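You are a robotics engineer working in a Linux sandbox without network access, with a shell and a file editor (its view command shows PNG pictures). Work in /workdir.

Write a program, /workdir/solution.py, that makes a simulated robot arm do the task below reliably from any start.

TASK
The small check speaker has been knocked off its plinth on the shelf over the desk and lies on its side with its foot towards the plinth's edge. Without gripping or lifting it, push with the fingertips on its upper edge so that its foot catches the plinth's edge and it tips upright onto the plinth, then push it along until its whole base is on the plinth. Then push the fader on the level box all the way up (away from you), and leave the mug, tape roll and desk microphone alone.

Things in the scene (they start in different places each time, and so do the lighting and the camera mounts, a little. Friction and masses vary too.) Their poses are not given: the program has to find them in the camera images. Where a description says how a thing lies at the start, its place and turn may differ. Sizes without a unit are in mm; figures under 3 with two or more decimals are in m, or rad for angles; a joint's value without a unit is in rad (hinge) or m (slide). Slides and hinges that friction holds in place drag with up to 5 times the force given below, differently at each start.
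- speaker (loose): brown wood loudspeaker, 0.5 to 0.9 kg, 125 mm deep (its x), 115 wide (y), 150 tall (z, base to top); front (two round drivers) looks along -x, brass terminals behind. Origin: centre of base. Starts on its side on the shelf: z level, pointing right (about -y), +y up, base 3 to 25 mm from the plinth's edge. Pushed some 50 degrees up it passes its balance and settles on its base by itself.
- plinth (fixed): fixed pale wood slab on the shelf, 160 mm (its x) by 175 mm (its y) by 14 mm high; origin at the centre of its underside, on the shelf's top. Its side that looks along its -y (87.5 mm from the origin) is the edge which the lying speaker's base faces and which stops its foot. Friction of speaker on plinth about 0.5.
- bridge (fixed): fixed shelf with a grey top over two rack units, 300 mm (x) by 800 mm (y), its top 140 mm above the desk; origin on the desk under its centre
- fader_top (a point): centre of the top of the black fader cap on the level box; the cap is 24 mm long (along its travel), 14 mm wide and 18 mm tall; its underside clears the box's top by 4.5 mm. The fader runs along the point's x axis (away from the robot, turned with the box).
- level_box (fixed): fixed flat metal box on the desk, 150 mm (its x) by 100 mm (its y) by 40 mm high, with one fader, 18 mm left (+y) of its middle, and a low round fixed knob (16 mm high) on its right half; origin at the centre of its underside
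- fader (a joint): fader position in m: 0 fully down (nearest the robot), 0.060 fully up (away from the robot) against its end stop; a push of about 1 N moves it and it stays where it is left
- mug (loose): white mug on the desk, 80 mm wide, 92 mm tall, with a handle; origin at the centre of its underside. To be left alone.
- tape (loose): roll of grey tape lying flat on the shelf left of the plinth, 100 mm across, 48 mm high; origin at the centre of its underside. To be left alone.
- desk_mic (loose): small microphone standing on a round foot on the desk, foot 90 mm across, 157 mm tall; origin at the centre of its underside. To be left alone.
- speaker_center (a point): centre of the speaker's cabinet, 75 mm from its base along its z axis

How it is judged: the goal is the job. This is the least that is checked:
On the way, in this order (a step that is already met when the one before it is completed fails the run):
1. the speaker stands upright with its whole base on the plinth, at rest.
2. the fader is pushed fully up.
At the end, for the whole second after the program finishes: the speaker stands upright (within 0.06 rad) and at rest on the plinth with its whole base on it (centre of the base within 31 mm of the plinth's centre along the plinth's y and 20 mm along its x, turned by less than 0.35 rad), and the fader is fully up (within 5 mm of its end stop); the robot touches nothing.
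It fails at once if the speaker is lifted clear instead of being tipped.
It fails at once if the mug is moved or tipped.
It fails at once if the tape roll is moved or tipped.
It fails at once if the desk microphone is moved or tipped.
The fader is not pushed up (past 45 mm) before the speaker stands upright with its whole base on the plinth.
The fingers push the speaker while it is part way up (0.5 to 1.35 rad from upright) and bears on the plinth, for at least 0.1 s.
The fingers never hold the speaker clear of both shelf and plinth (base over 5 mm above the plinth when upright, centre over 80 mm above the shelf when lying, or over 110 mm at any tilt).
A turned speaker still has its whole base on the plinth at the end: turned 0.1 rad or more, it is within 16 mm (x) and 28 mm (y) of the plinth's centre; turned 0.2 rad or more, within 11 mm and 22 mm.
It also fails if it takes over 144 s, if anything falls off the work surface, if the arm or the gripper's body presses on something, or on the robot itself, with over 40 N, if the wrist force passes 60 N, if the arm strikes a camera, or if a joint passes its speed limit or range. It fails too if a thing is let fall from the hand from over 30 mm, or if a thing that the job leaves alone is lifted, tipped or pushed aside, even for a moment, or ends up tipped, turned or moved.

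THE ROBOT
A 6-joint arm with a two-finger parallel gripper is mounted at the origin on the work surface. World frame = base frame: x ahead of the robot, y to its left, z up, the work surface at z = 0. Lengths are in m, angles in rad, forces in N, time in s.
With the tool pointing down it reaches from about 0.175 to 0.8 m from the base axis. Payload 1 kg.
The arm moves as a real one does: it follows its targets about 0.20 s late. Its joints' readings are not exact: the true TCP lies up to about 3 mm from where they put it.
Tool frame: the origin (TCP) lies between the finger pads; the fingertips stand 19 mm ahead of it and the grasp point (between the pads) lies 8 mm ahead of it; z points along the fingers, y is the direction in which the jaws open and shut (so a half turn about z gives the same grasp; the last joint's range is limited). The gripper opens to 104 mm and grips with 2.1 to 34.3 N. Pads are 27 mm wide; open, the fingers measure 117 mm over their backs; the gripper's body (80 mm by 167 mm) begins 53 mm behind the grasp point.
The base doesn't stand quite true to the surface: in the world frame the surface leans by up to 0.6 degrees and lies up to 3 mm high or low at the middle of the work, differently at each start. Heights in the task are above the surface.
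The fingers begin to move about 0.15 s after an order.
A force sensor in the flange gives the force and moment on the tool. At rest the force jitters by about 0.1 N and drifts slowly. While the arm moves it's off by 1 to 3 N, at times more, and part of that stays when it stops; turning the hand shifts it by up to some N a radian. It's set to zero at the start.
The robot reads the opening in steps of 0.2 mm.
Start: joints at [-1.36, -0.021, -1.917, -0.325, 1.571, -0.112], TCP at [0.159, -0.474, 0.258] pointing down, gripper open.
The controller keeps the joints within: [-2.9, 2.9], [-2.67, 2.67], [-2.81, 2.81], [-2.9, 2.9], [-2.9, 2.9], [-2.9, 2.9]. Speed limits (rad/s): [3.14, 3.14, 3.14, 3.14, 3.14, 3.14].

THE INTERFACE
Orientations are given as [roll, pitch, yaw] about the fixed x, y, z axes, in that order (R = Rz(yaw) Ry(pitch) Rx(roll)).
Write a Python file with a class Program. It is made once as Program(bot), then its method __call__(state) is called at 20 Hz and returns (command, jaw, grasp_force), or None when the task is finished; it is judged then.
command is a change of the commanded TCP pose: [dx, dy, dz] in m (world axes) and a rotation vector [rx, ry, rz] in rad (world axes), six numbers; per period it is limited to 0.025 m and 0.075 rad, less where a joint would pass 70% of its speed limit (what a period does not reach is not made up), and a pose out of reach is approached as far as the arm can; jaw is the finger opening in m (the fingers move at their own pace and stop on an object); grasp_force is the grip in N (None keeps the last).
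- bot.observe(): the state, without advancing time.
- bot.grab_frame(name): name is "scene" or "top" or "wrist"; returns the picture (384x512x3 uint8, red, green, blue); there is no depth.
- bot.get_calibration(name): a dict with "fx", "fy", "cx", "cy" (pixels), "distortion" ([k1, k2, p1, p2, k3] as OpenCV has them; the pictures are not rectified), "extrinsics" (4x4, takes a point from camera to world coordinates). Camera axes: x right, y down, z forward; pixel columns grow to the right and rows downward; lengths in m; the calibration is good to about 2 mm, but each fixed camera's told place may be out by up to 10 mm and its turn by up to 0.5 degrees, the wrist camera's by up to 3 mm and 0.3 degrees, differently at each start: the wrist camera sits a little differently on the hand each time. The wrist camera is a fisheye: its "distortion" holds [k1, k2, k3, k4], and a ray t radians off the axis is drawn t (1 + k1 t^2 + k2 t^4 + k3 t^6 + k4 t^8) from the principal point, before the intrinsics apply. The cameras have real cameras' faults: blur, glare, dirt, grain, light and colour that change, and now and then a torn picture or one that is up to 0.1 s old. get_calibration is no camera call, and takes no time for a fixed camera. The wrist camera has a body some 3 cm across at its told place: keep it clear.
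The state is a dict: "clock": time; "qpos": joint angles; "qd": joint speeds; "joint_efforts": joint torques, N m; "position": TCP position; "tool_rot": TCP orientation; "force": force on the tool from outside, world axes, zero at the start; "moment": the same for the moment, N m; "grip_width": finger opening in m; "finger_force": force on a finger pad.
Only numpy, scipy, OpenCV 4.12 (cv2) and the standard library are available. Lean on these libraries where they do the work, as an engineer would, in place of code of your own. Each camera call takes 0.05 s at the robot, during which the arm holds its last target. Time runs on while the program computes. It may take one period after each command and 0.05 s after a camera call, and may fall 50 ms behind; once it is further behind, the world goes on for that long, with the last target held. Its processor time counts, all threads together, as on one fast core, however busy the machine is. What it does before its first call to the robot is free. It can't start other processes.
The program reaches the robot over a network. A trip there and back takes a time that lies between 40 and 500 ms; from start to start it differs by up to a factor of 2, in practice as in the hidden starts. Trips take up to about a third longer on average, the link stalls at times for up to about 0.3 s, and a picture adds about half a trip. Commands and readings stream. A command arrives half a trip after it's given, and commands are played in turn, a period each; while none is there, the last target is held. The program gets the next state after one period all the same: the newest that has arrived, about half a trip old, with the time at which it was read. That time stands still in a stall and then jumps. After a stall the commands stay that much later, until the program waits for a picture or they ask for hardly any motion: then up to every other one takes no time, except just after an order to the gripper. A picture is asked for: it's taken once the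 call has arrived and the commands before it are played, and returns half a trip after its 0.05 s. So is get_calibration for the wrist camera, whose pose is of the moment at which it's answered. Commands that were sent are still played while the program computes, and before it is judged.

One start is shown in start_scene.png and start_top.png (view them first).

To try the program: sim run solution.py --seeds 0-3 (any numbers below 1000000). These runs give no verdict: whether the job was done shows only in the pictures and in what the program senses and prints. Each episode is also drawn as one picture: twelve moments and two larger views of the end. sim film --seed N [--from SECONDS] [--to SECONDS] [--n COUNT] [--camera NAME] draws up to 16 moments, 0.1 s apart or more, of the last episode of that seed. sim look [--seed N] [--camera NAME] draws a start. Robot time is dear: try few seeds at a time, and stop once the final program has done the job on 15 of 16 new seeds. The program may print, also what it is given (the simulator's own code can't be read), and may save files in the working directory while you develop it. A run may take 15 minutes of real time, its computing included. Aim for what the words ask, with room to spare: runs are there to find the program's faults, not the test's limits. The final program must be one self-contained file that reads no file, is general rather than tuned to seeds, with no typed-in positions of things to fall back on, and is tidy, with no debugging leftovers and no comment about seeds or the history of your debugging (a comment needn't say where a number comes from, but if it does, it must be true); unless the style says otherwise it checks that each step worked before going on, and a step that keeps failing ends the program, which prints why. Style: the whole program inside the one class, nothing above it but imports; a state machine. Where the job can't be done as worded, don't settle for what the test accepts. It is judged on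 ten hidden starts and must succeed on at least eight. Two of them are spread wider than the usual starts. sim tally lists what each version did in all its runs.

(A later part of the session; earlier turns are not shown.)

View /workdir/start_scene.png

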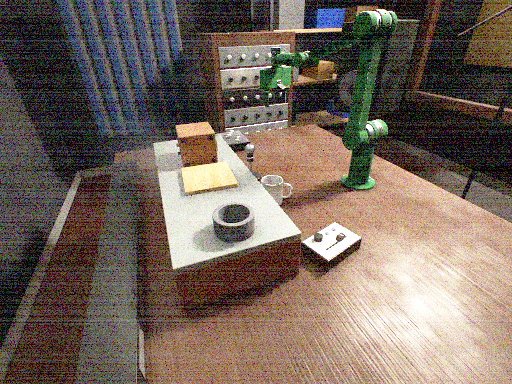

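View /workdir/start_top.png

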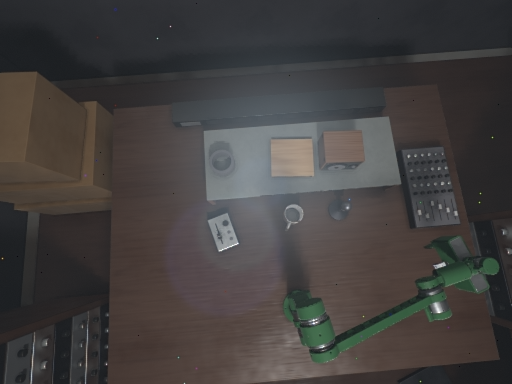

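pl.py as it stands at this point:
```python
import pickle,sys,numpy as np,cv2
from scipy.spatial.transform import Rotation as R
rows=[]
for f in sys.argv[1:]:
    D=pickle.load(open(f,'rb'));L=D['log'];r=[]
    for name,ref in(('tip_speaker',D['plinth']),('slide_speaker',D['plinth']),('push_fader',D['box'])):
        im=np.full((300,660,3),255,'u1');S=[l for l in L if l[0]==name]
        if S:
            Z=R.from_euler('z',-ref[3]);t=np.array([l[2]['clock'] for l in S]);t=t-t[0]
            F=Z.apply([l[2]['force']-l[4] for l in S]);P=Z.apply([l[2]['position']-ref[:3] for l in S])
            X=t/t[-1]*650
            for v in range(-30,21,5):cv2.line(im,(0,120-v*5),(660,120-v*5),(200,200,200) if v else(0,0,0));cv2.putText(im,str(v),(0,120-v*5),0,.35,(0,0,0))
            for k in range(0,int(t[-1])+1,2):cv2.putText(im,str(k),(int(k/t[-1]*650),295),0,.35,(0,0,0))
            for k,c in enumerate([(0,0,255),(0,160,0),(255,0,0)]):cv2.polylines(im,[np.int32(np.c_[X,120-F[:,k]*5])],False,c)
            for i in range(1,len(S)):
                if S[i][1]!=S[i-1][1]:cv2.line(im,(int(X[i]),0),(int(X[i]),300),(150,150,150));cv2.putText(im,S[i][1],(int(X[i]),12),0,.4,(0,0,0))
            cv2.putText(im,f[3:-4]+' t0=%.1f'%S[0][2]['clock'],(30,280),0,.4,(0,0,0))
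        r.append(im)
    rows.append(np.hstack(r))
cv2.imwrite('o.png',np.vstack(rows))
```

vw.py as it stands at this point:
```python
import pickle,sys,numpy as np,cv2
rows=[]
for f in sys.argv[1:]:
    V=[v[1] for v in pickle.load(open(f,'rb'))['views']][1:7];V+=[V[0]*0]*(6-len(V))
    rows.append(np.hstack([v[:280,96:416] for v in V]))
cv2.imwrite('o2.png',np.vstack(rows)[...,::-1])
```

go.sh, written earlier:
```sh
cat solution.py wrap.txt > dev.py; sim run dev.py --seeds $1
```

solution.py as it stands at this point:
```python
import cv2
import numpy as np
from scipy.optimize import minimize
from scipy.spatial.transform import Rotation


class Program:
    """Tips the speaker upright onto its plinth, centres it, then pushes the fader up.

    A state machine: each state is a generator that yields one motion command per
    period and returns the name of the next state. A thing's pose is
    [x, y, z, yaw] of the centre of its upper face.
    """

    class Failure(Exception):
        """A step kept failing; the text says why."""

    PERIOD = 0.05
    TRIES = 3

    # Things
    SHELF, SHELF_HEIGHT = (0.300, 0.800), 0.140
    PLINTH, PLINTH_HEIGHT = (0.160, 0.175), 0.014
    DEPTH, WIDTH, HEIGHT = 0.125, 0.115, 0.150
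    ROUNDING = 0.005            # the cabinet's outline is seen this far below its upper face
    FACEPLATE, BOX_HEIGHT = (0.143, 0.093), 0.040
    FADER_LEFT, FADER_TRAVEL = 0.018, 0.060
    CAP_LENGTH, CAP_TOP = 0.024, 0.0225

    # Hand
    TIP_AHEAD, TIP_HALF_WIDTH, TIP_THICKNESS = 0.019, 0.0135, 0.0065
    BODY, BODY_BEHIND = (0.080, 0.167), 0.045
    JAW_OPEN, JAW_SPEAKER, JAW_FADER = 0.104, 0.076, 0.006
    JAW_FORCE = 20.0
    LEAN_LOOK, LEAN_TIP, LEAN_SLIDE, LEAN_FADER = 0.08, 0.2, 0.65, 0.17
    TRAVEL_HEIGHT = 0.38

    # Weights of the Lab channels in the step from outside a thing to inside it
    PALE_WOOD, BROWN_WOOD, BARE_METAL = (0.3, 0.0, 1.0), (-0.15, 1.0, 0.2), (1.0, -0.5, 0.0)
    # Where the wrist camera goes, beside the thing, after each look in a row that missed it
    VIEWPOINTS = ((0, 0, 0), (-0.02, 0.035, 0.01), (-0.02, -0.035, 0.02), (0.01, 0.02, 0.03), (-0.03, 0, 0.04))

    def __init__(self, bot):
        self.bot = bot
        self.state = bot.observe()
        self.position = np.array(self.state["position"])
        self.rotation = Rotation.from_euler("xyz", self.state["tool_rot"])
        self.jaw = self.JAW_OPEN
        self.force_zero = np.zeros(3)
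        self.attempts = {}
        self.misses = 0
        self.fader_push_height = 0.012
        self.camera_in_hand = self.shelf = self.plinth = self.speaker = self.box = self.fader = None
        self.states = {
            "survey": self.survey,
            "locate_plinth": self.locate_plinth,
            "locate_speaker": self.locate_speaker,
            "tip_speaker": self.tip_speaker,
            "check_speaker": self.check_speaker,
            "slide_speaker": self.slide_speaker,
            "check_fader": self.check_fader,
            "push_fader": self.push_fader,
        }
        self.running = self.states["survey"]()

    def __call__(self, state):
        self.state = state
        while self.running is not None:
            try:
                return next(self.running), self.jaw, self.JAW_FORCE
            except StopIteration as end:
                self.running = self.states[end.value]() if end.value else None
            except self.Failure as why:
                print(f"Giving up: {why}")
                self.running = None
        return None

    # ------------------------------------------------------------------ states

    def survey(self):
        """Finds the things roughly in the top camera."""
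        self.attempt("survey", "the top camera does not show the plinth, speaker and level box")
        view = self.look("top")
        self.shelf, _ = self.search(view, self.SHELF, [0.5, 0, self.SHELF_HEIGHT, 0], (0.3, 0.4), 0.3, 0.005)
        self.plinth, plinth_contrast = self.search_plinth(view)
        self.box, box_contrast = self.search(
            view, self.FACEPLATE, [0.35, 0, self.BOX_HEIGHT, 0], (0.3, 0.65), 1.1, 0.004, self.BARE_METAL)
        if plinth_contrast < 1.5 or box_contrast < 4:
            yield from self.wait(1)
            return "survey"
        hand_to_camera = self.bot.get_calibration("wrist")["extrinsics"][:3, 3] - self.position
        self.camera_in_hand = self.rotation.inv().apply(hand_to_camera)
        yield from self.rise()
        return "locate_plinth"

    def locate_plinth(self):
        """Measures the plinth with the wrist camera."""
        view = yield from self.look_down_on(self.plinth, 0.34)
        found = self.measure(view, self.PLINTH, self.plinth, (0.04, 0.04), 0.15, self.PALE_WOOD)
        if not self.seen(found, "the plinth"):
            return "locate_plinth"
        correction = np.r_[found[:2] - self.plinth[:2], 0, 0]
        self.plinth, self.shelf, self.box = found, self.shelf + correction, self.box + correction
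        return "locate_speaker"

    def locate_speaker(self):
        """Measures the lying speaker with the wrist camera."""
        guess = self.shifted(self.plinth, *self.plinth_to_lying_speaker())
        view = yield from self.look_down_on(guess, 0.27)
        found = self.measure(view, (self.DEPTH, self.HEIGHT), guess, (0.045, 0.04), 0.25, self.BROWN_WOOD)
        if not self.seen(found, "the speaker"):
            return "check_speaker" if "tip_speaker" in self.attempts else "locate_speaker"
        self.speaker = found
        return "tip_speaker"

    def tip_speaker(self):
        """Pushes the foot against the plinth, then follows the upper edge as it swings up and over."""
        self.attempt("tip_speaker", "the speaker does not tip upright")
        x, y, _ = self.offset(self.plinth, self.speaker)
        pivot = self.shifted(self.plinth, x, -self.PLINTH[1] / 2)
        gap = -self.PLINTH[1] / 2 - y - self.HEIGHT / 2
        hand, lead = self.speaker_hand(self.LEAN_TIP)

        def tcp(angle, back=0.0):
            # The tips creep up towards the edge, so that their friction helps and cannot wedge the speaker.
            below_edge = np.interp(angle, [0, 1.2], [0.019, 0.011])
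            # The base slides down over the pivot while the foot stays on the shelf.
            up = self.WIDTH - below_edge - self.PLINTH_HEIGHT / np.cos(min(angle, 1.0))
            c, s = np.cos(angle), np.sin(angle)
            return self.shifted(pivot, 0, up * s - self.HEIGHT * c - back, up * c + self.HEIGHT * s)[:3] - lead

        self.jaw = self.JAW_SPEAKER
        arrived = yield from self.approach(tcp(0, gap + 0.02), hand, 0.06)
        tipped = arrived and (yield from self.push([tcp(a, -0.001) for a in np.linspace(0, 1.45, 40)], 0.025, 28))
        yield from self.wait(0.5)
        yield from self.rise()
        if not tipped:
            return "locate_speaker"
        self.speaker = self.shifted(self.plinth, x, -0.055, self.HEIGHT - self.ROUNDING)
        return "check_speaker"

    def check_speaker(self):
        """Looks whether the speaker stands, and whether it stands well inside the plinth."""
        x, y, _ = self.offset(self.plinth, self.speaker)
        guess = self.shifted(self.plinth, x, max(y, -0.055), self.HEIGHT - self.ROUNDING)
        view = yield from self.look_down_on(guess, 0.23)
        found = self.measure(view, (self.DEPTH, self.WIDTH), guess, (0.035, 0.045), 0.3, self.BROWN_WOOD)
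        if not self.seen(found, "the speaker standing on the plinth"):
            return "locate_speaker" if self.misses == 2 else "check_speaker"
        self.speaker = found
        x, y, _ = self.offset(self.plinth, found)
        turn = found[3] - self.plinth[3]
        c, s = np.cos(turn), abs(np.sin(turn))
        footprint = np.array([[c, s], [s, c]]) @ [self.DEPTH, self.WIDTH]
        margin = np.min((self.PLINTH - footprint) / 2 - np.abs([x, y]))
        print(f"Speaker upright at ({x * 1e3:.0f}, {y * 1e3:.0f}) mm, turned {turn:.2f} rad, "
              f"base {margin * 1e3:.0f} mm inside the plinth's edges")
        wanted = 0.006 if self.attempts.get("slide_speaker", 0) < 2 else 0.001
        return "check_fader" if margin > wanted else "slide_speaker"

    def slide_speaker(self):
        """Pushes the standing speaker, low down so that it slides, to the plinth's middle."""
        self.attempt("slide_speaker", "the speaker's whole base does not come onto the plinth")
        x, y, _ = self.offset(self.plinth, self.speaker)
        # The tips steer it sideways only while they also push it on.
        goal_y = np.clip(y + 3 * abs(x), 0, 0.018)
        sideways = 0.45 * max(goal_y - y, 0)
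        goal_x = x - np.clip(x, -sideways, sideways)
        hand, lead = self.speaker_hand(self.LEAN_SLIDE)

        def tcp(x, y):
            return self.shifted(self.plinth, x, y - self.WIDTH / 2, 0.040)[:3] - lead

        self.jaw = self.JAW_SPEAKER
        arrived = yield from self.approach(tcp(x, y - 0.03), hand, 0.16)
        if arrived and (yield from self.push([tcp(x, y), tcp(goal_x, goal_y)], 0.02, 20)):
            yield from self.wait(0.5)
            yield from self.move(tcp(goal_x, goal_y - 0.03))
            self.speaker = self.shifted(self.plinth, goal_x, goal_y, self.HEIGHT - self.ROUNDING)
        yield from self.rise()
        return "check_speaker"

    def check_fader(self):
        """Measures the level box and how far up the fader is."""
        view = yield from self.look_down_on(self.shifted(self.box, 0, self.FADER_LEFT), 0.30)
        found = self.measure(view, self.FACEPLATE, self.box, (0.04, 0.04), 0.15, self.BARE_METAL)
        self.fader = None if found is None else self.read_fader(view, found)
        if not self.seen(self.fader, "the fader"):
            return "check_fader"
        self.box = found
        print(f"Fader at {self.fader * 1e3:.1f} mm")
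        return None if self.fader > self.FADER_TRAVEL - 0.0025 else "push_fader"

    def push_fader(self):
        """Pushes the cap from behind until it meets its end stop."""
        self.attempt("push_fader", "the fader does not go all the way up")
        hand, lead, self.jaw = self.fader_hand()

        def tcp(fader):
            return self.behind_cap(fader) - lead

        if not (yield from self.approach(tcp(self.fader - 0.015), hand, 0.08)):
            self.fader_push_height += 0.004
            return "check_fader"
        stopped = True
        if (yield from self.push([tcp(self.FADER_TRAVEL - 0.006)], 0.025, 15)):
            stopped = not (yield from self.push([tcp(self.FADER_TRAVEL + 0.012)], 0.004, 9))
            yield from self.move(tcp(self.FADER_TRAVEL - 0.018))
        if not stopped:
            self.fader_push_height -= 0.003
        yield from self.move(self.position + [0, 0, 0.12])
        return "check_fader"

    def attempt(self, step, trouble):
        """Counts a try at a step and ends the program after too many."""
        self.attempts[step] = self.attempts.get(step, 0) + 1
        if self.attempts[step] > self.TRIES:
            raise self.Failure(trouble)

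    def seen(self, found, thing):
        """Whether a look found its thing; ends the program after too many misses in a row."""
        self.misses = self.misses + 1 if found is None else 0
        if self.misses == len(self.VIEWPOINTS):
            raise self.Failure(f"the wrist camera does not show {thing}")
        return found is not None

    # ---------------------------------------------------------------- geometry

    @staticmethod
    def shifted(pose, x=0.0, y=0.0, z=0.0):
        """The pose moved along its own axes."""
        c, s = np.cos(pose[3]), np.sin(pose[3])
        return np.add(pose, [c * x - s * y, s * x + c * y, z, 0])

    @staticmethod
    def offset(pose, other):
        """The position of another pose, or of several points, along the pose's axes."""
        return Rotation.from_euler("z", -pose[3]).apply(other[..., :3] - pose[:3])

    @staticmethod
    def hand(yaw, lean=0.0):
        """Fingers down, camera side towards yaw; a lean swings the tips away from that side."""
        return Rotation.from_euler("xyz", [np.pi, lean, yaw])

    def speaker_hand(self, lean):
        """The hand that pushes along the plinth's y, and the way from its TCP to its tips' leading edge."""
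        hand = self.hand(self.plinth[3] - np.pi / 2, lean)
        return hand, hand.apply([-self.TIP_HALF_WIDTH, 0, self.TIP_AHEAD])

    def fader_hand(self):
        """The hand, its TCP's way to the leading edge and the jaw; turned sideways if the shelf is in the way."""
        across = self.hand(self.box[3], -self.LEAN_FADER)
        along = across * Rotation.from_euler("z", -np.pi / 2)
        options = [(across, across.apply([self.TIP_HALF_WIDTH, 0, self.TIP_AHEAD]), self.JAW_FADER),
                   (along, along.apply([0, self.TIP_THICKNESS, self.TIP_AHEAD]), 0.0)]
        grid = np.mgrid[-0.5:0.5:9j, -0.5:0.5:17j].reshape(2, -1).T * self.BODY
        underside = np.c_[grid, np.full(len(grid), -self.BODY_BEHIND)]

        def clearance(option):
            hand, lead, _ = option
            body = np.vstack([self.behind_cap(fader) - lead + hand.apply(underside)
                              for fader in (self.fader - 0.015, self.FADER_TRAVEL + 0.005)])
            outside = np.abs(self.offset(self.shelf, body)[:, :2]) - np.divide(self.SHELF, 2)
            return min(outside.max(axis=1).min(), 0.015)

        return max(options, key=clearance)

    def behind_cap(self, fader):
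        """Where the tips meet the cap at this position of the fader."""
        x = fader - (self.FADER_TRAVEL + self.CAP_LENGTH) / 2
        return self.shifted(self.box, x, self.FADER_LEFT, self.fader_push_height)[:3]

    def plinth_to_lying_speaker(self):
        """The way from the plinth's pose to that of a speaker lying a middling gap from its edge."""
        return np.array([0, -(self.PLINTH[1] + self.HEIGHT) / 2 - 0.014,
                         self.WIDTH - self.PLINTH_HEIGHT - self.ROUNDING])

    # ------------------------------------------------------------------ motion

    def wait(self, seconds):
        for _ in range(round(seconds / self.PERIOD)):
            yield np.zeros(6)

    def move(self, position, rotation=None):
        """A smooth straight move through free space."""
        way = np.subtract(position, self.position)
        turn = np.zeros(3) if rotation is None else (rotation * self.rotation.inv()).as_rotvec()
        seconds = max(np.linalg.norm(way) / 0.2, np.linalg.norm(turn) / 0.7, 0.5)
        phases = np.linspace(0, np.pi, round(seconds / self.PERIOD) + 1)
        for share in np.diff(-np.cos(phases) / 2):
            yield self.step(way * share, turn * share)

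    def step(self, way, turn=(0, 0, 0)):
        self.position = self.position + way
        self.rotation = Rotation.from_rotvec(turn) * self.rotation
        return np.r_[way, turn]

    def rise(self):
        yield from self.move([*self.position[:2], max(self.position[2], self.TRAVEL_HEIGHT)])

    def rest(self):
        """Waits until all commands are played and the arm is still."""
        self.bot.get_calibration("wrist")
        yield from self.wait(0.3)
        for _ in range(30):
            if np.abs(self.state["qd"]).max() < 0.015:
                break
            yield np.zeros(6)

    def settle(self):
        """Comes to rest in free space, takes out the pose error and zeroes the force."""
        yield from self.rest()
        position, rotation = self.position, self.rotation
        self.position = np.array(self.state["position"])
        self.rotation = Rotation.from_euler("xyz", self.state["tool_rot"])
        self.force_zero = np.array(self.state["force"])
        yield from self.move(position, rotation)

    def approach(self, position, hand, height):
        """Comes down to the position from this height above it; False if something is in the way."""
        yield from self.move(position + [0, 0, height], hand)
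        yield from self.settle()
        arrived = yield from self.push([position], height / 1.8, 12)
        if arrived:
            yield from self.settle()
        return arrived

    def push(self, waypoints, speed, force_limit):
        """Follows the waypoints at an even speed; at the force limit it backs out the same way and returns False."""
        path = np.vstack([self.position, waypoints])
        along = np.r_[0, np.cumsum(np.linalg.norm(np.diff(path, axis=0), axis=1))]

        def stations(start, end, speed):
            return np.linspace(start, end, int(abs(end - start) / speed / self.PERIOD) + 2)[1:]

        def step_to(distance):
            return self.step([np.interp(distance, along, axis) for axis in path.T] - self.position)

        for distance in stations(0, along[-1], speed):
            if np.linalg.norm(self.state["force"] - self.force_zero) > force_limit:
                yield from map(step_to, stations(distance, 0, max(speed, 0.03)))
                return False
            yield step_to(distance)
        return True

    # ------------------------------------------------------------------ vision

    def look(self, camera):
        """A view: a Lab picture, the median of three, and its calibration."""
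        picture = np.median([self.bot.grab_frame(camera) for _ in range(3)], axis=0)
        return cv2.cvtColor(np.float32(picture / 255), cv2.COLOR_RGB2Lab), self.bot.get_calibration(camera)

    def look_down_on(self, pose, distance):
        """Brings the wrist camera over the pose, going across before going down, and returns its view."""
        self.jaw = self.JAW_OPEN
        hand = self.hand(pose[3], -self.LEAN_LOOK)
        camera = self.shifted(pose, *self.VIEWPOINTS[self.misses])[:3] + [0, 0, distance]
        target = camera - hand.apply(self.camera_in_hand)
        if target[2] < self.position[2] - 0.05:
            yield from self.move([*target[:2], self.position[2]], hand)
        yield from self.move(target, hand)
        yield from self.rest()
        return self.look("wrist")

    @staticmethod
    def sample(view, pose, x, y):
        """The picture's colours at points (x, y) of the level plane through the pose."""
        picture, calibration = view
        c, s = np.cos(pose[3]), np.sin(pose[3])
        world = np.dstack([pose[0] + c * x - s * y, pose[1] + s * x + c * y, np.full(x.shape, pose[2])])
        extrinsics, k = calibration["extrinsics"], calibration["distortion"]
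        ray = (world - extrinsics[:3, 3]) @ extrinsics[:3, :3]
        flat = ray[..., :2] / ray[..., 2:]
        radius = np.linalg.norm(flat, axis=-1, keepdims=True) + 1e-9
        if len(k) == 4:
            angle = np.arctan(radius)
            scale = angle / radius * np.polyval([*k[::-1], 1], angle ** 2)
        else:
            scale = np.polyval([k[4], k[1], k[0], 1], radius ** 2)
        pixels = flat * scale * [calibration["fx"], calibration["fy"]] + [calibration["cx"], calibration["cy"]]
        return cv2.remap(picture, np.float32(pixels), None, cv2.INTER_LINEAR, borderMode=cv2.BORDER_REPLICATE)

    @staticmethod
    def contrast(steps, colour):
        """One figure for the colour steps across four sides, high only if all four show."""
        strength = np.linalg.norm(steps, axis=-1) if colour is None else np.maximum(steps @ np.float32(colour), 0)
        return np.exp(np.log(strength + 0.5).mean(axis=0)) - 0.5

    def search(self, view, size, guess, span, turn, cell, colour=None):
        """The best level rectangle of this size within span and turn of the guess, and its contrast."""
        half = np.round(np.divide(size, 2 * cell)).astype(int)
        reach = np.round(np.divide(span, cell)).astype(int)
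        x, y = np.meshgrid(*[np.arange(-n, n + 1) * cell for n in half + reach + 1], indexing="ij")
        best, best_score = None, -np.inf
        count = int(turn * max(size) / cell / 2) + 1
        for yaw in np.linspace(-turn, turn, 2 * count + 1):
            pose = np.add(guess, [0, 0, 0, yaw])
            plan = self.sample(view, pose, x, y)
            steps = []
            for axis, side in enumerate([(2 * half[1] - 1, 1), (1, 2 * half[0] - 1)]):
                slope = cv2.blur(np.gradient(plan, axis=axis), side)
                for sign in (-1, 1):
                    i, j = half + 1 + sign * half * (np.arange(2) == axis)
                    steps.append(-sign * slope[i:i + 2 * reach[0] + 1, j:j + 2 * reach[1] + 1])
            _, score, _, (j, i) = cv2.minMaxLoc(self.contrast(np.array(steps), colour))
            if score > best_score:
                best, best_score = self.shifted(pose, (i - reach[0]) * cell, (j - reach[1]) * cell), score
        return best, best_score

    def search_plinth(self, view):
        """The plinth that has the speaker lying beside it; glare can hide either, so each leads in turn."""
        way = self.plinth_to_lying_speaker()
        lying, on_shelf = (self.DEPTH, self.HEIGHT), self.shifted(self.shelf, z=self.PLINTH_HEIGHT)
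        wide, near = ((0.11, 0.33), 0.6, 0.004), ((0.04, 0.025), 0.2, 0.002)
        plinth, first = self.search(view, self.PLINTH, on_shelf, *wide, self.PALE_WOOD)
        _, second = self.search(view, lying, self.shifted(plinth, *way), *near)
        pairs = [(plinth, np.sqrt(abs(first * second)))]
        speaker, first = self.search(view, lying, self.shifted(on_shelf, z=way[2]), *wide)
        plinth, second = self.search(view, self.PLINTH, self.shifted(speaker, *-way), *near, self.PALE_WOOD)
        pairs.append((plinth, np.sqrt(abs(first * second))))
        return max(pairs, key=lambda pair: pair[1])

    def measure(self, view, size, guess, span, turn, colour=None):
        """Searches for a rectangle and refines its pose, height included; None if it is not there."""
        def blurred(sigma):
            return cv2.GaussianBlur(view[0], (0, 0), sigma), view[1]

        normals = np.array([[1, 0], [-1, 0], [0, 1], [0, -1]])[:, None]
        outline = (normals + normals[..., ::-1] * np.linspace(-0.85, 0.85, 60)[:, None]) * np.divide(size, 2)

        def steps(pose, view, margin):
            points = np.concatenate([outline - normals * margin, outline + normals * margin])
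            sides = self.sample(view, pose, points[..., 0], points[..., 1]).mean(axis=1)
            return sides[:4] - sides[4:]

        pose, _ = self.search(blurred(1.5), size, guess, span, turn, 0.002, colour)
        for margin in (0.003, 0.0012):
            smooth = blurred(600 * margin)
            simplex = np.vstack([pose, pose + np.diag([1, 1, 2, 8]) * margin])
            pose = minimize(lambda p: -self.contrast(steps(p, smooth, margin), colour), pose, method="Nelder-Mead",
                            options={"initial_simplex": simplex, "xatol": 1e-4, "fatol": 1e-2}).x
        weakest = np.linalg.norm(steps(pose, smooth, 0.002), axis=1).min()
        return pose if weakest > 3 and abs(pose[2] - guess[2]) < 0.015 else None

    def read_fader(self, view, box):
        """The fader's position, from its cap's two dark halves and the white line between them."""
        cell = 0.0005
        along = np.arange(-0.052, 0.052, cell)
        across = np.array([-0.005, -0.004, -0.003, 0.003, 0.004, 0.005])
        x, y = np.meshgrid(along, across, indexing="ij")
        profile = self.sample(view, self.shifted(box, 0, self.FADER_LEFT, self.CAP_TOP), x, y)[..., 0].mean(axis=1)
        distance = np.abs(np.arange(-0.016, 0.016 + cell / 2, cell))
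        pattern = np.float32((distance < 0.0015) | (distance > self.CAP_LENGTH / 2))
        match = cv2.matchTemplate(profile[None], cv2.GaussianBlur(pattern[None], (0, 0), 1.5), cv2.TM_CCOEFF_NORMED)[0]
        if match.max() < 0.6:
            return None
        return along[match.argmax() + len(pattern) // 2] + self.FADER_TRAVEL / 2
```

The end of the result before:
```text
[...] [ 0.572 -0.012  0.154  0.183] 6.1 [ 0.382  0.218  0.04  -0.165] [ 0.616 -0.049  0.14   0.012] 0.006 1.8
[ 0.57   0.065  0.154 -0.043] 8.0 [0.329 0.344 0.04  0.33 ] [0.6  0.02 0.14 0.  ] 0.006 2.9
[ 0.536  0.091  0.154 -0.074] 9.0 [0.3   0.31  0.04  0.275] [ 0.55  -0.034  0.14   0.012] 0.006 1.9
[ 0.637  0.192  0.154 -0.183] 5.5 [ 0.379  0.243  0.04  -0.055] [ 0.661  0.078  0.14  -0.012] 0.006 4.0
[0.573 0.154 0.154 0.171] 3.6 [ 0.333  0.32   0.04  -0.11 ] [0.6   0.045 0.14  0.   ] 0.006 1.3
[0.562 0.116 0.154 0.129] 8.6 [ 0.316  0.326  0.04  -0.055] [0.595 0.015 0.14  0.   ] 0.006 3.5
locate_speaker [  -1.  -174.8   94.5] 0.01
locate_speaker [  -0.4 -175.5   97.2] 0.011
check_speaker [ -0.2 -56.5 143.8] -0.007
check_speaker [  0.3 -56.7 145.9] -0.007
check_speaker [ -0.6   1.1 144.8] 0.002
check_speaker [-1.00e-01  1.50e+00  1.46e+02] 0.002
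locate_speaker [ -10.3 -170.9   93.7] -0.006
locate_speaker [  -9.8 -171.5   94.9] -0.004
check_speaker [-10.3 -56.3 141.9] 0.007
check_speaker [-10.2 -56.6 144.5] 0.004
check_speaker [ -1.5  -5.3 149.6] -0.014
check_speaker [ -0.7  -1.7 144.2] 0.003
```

```bash
cd /workdir; sh go.sh 100-103; python3 pl.py d/s*.pkl; python3 vw.py d/s*.pkl
```

View /workdir/o.png

View /workdir/o2.png

```text
seed 100: ran (77.5 s, 2.21 s of it while the program computed)
  peaks (forces smoothed over 0.04 s; joint_speed as a share of its limit): {'wrist_N': 12.85, 'joint_speed': 0.36}
  printed:
       locate_plinth [0.594 0.139 0.152 0.111] [ 4. 11. -2.]
       locate_speaker [ 0.625 -0.031  0.249  0.133] [12.  4.  1.]
    Speaker upright at (14, -58) mm, turned -0.00 rad, base -28 mm inside the plinth's edges
    Speaker upright at (1, -2) mm, turned -0.00 rad, base 17 mm inside the plinth's edges
       check_fader [0.314 0.342 0.039 0.15 ] [-2.  2. -1.]
    Fader at 16.5 mm
       check_fader [0.314 0.342 0.039 0.15 ] [ 0. -0. -0.]
    Fader at 60.5 mm
    d/s19676638.pkl
seed 101: ran (82.44 s, 1.77 s of it while the program computed)
  peaks (forces smoothed over 0.04 s; joint_speed as a share of its limit): {'wrist_N': 15.21, 'joint_speed': 0.36}
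  printed:
       locate_plinth [0.576 0.07  0.152 0.149] [-3. -1. -2.]
       locate_speaker [ 0.597 -0.094  0.251  0.161] [-3. 11.  3.]
    Speaker upright at (-4, -57) mm, turned 0.00 rad, base -27 mm inside the plinth's edges
    Speaker upright at (0, -1) mm, turned 0.00 rad, base 17 mm inside the plinth's edges
       check_fader [0.321 0.291 0.036 0.092] [-2.  2. -4.]
    Fader at 13.0 mm
       check_fader [0.321 0.291 0.036 0.093] [0. 0. 0.]
    Fader at 59.5 mm
    d/s19688661.pkl
seed 102: ran (74.13 s, 2.27 s of it while the program computed)
  peaks (forces smoothed over 0.04 s; joint_speed as a share of its limit): {'wrist_N': 15.66, 'joint_speed': 0.36}
  printed:
       locate_plinth [0.613 0.23  0.148 0.156] [-12. -10.  -6.]
       locate_speaker [0.639 0.066 0.246 0.139] [ 0. 11.  2.]
    Speaker upright at (0, -58) mm, turned -0.00 rad, base -28 mm inside the plinth's edges
    Speaker upright at (-0, -2) mm, turned 0.00 rad, base 17 mm inside the plinth's edges
       check_fader [0.369 0.332 0.035 0.018] [ 2.  4. -5.]
    Fader at 11.5 mm
       check_fader [0.369 0.332 0.036 0.017] [-0.  0.  0.]
    Fader at 59.5 mm
    d/s19675674.pkl
seed 103: ran (82.1 s, 1.39 s of it while the program computed)
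  peaks (forces smoothed over 0.04 s; joint_speed as a share of its limit): {'wrist_N': 12.71, 'joint_speed': 0.36}
  printed:
       locate_plinth [ 0.661  0.07   0.151 -0.087] [ -1. -19.  -3.]
       locate_speaker [ 0.65  -0.102  0.247 -0.085] [4. 4. 0.]
    Speaker upright at (5, -58) mm, turned 0.00 rad, base -28 mm inside the plinth's edges
    Speaker upright at (1, -3) mm, turned -0.00 rad, base 17 mm inside the plinth's edges
       check_fader [ 0.37   0.26   0.037 -0.231] [-2.  1. -3.]
    Fader at 19.5 mm
       check_fader [ 0.37   0.26   0.037 -0.23 ] [ 0.  0. -0.]
    Fader at 60.5 mm
    d/s19683472.pkl
seed 100 drawn, picture: /workdir/pics/film_38_100.png
seed 101 drawn, picture: /workdir/pics/film_38_101.png
seed 102 drawn, picture: /workdir/pics/film_38_102.png
seed 103 drawn, picture: /workdir/pics/film_38_103.png
4 run
```

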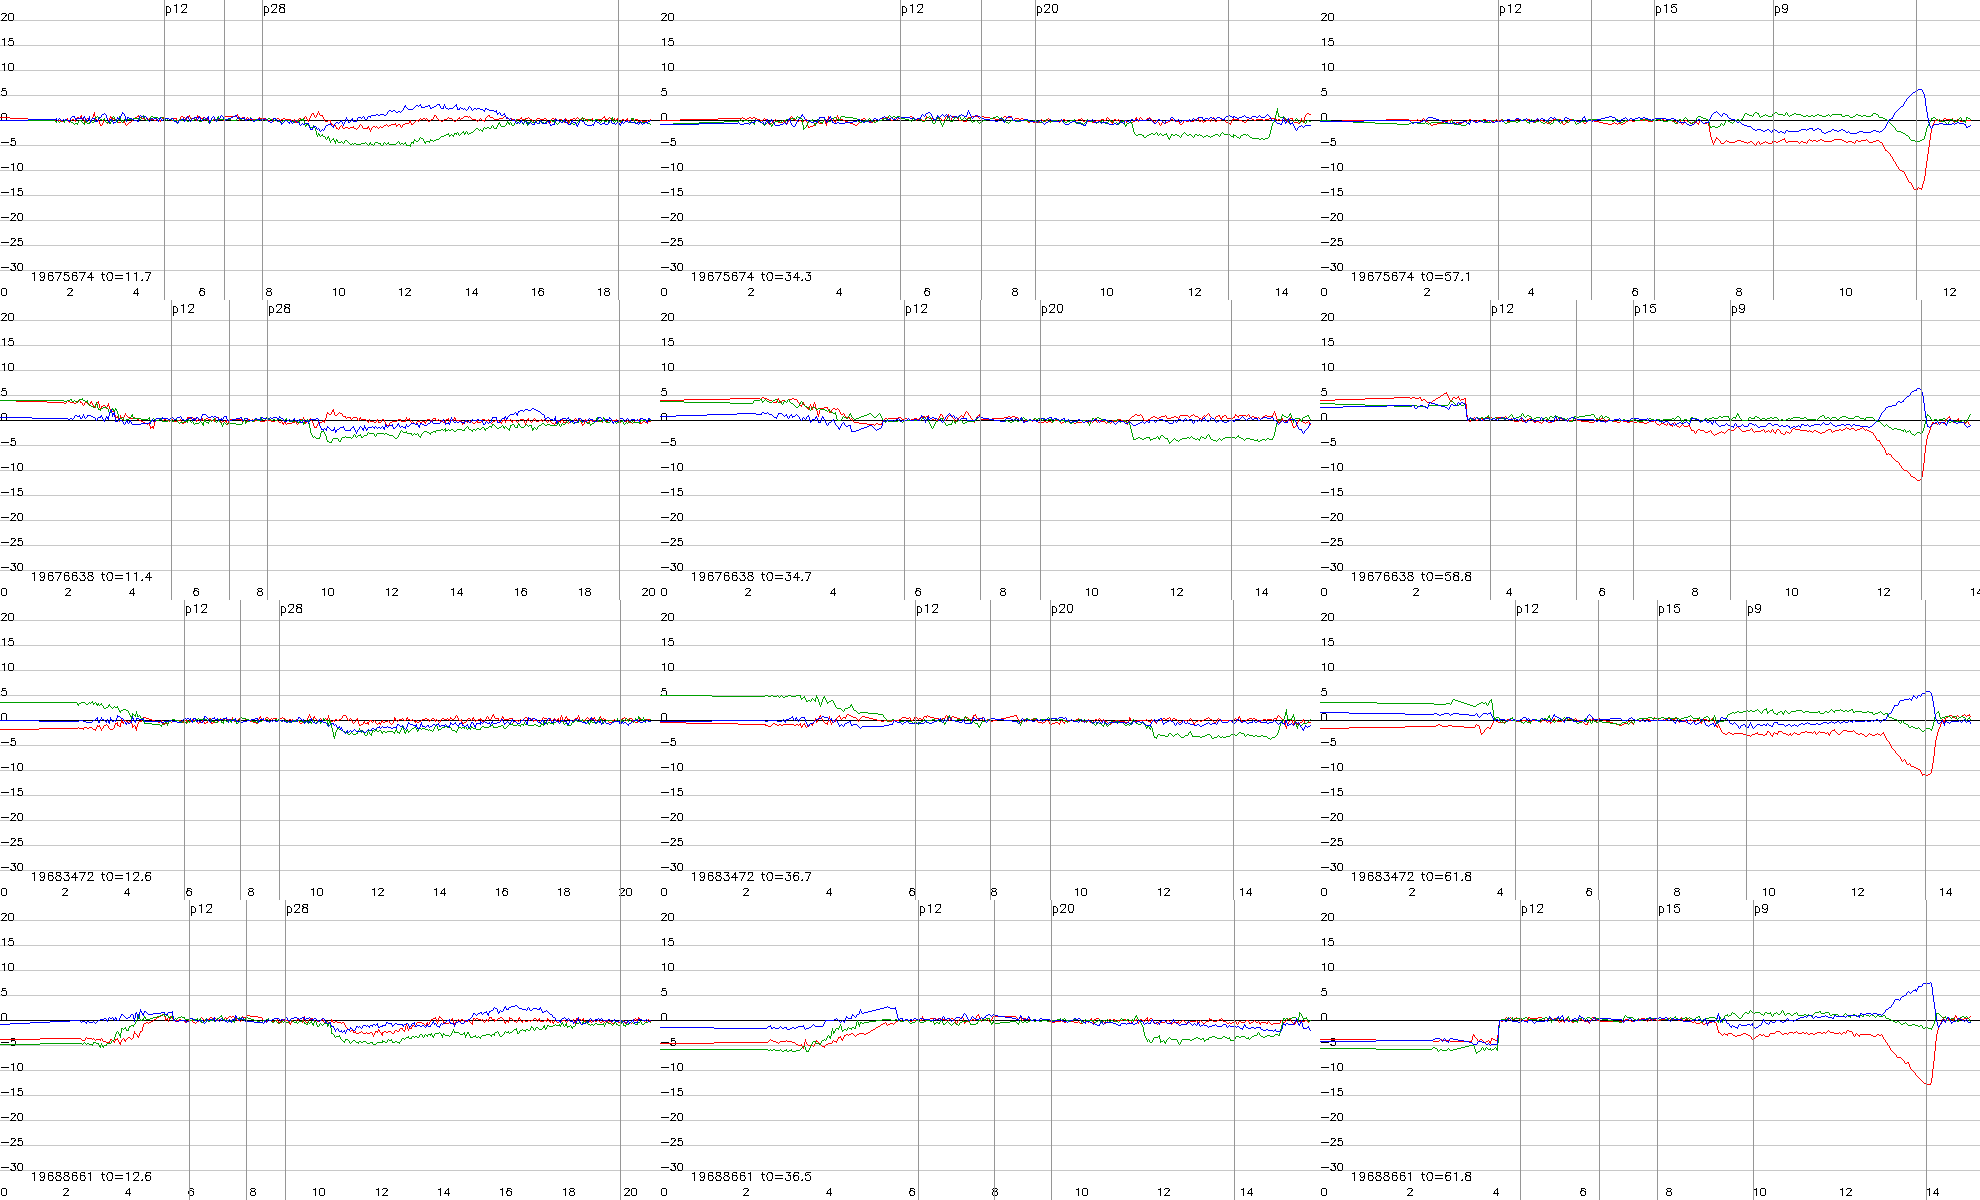

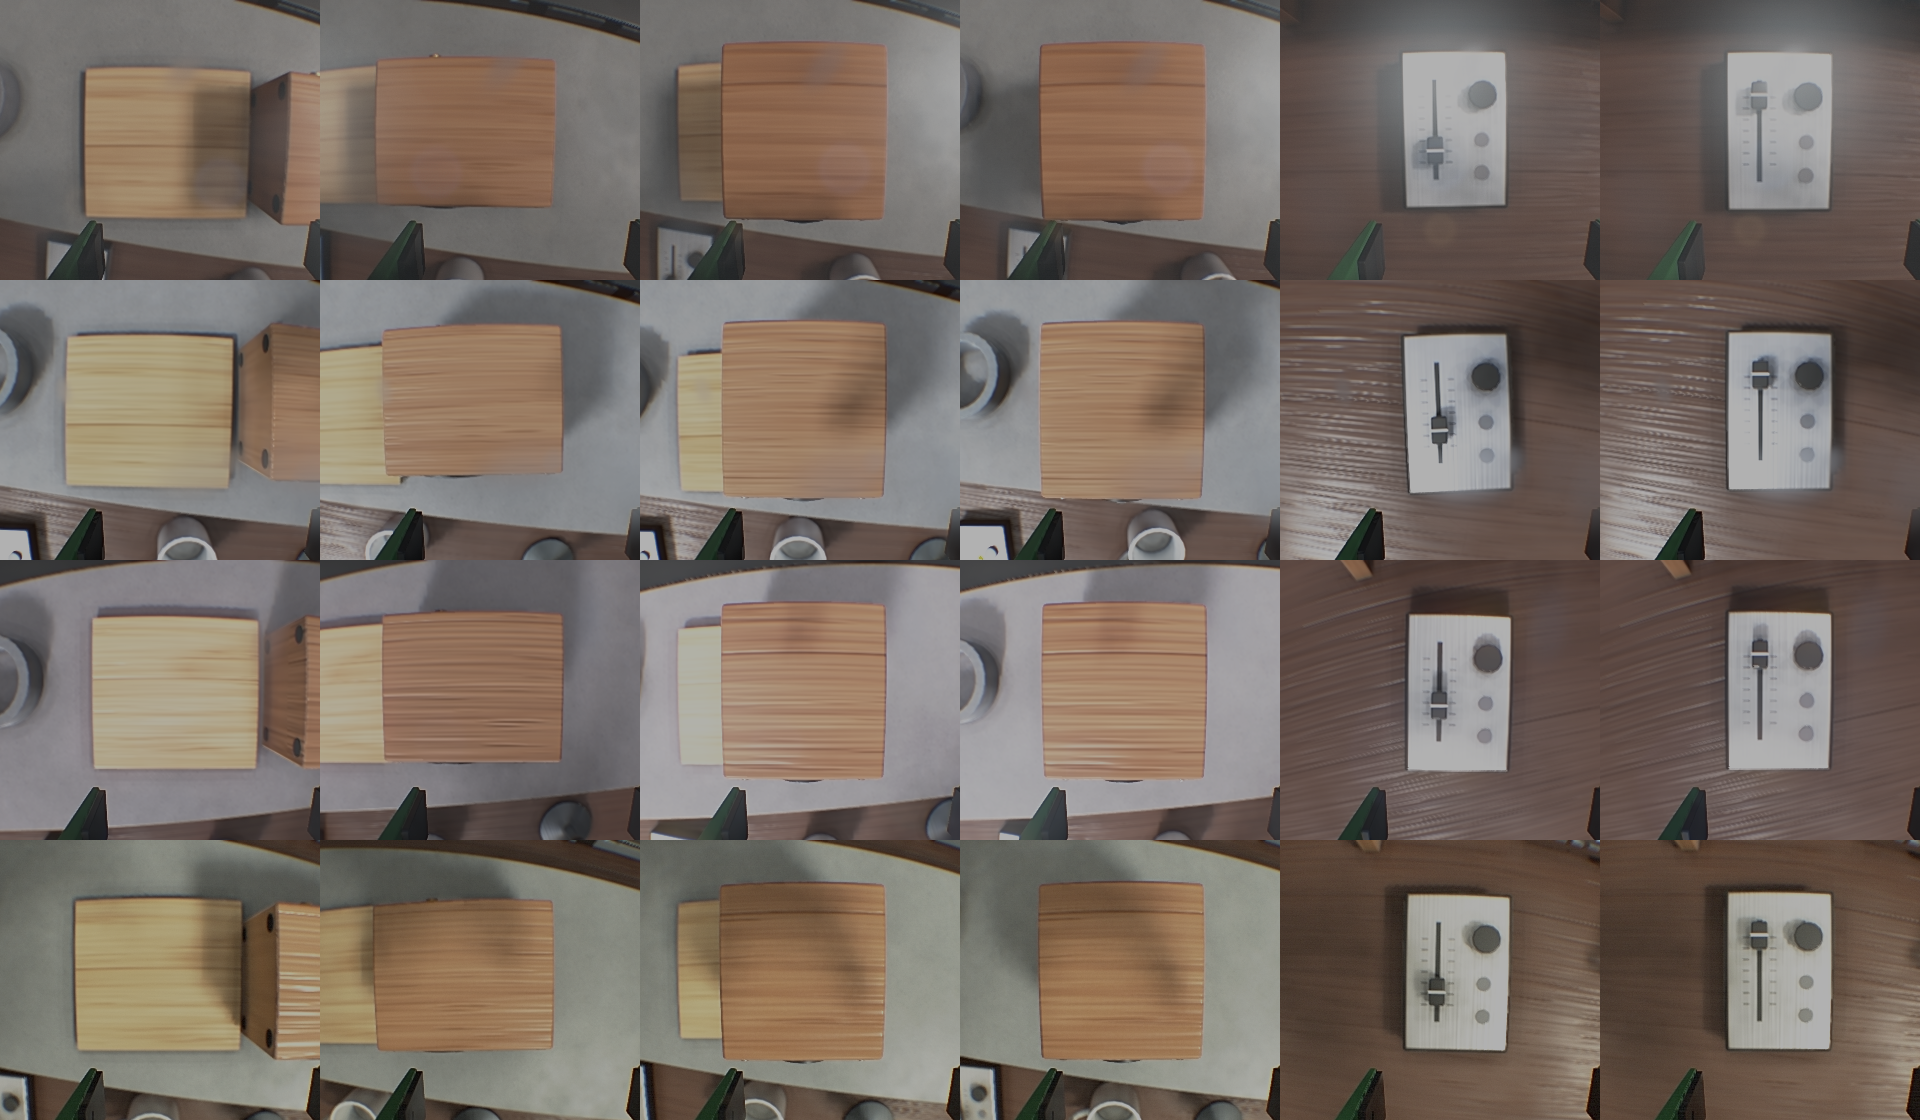

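```bash
cd /workdir; sed -i 's/(0.143, 0.093)/(0.142, 0.092)/' solution.py; mkdir -p old; mv d/s*.pkl old/
cat > inj.txt <<'E'

_Q = Program
class Program(_Q):
    k = 0; moved = False; missed = False
    def push(s, w, v, f):
        if f == 28 and s.k == 0:
            s.k = 1
            def spoof(g):
                for i, c in enumerate(g):
                    if i == 90: s.force_zero = s.force_zero + 40
                    yield c
            yield from spoof(super().push(w, v, f)); s.force_zero = s.force_zero - 40
            return False
        return (yield from super().push(w, v, f))
    def slide_speaker(s):
        if not s.moved:
            s.moved = True; x = s.offset(s.plinth, s.speaker)[0]
            s.plinth = s.shifted(s.plinth, x - np.sign(x) * .022); print('  plinth shifted', x)
        return (yield from super().slide_speaker())
    def read_fader(s, v, b):
        r = super().read_fader(v, b)
        if not s.missed: s.missed = True; print('  dropped', r); return None
        return r
    def fader_hand(s):
        along = s.hand(s.box[3], -s.LEAN_FADER) * Rotation.from_euler("z", -np.pi / 2)
        return along, along.apply([0, s.TIP_THICKNESS, s.TIP_AHEAD]), 0.0
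E
cat solution.py wrap.txt inj.txt > dev2.py; sim run dev2.py --seeds 12-13;  python3 pl.py d/s*.pkl; python3 vw.py d/s*.pkl
python3 -c "
from solution import *
a=Program.hand(0,-.17)*Rotation.from_euler('z',-np.pi/2);print(a.as_matrix().round(2))"
```

View /workdir/o.png

```text
seed 12: ran (102.2 s, 1.46 s of it while the program computed)
  peaks (forces smoothed over 0.04 s; joint_speed as a share of its limit): {'wrist_N': 14.01, 'joint_speed': 0.36}
  printed:
       locate_plinth [0.527 0.128 0.154 0.069] [-3. -7.  0.]
       locate_speaker [ 0.527 -0.039  0.254  0.046] [-11.  10.   4.]
      BLOCKED tip_speaker 28
       locate_speaker [ 0.526 -0.034  0.254  0.066] [-12.  15.   4.]
    Speaker upright at (-12, -54) mm, turned 0.00 rad, base -24 mm inside the plinth's edges
      plinth shifted -0.011875924914360113
    Speaker upright at (-1, 11) mm, turned 0.00 rad, base 16 mm inside the plinth's edges
       check_fader [0.312 0.327 0.042 0.374] [ 1. -1.  2.]
      dropped 0.005500000000000026
       check_fader [0.311 0.328 0.042 0.374] [ 0. -1.  2.]
    Fader at 5.5 mm
       check_fader [0.312 0.327 0.042 0.373] [ 0. -0.  0.]
    Fader at 59.5 mm
    d/s19880975.pkl
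seed 13: ran (106.79 s, 1.29 s of it while the program computed)
  peaks (forces smoothed over 0.04 s; joint_speed as a share of its limit): {'wrist_N': 17.23, 'joint_speed': 0.36}
  printed:
       locate_plinth [0.635 0.113 0.152 0.043] [-12. -10.  -2.]
       locate_speaker [ 0.63  -0.055  0.25   0.035] [-12.   9.   1.]
      BLOCKED tip_speaker 28
       locate_speaker [ 0.63  -0.049  0.25   0.043] [-12.  14.   1.]
    Speaker upright at (-11, -57) mm, turned -0.00 rad, base -27 mm inside the plinth's edges
      plinth shifted -0.011210325943107662
    Speaker upright at (-2, 5) mm, turned 0.00 rad, base 15 mm inside the plinth's edges
       check_fader [ 0.409  0.15   0.043 -0.345] [-2.  3.  3.]
      dropped 0.017000000000000036
       check_fader [ 0.409  0.15   0.043 -0.346] [-2.  3.  3.]
    Fader at 17.0 mm
       check_fader [ 0.409  0.15   0.043 -0.346] [ 0. -0. -0.]
    Fader at 60.0 mm
    d/s19879783.pkl
seed 12 drawn, picture: /workdir/pics/film_40_12.png
seed 13 drawn, picture: /workdir/pics/film_40_13.png
2 run
[[ 0.    0.99  0.17]
 [ 1.   -0.   -0.  ]
 [-0.    0.17 -0.99]]
```

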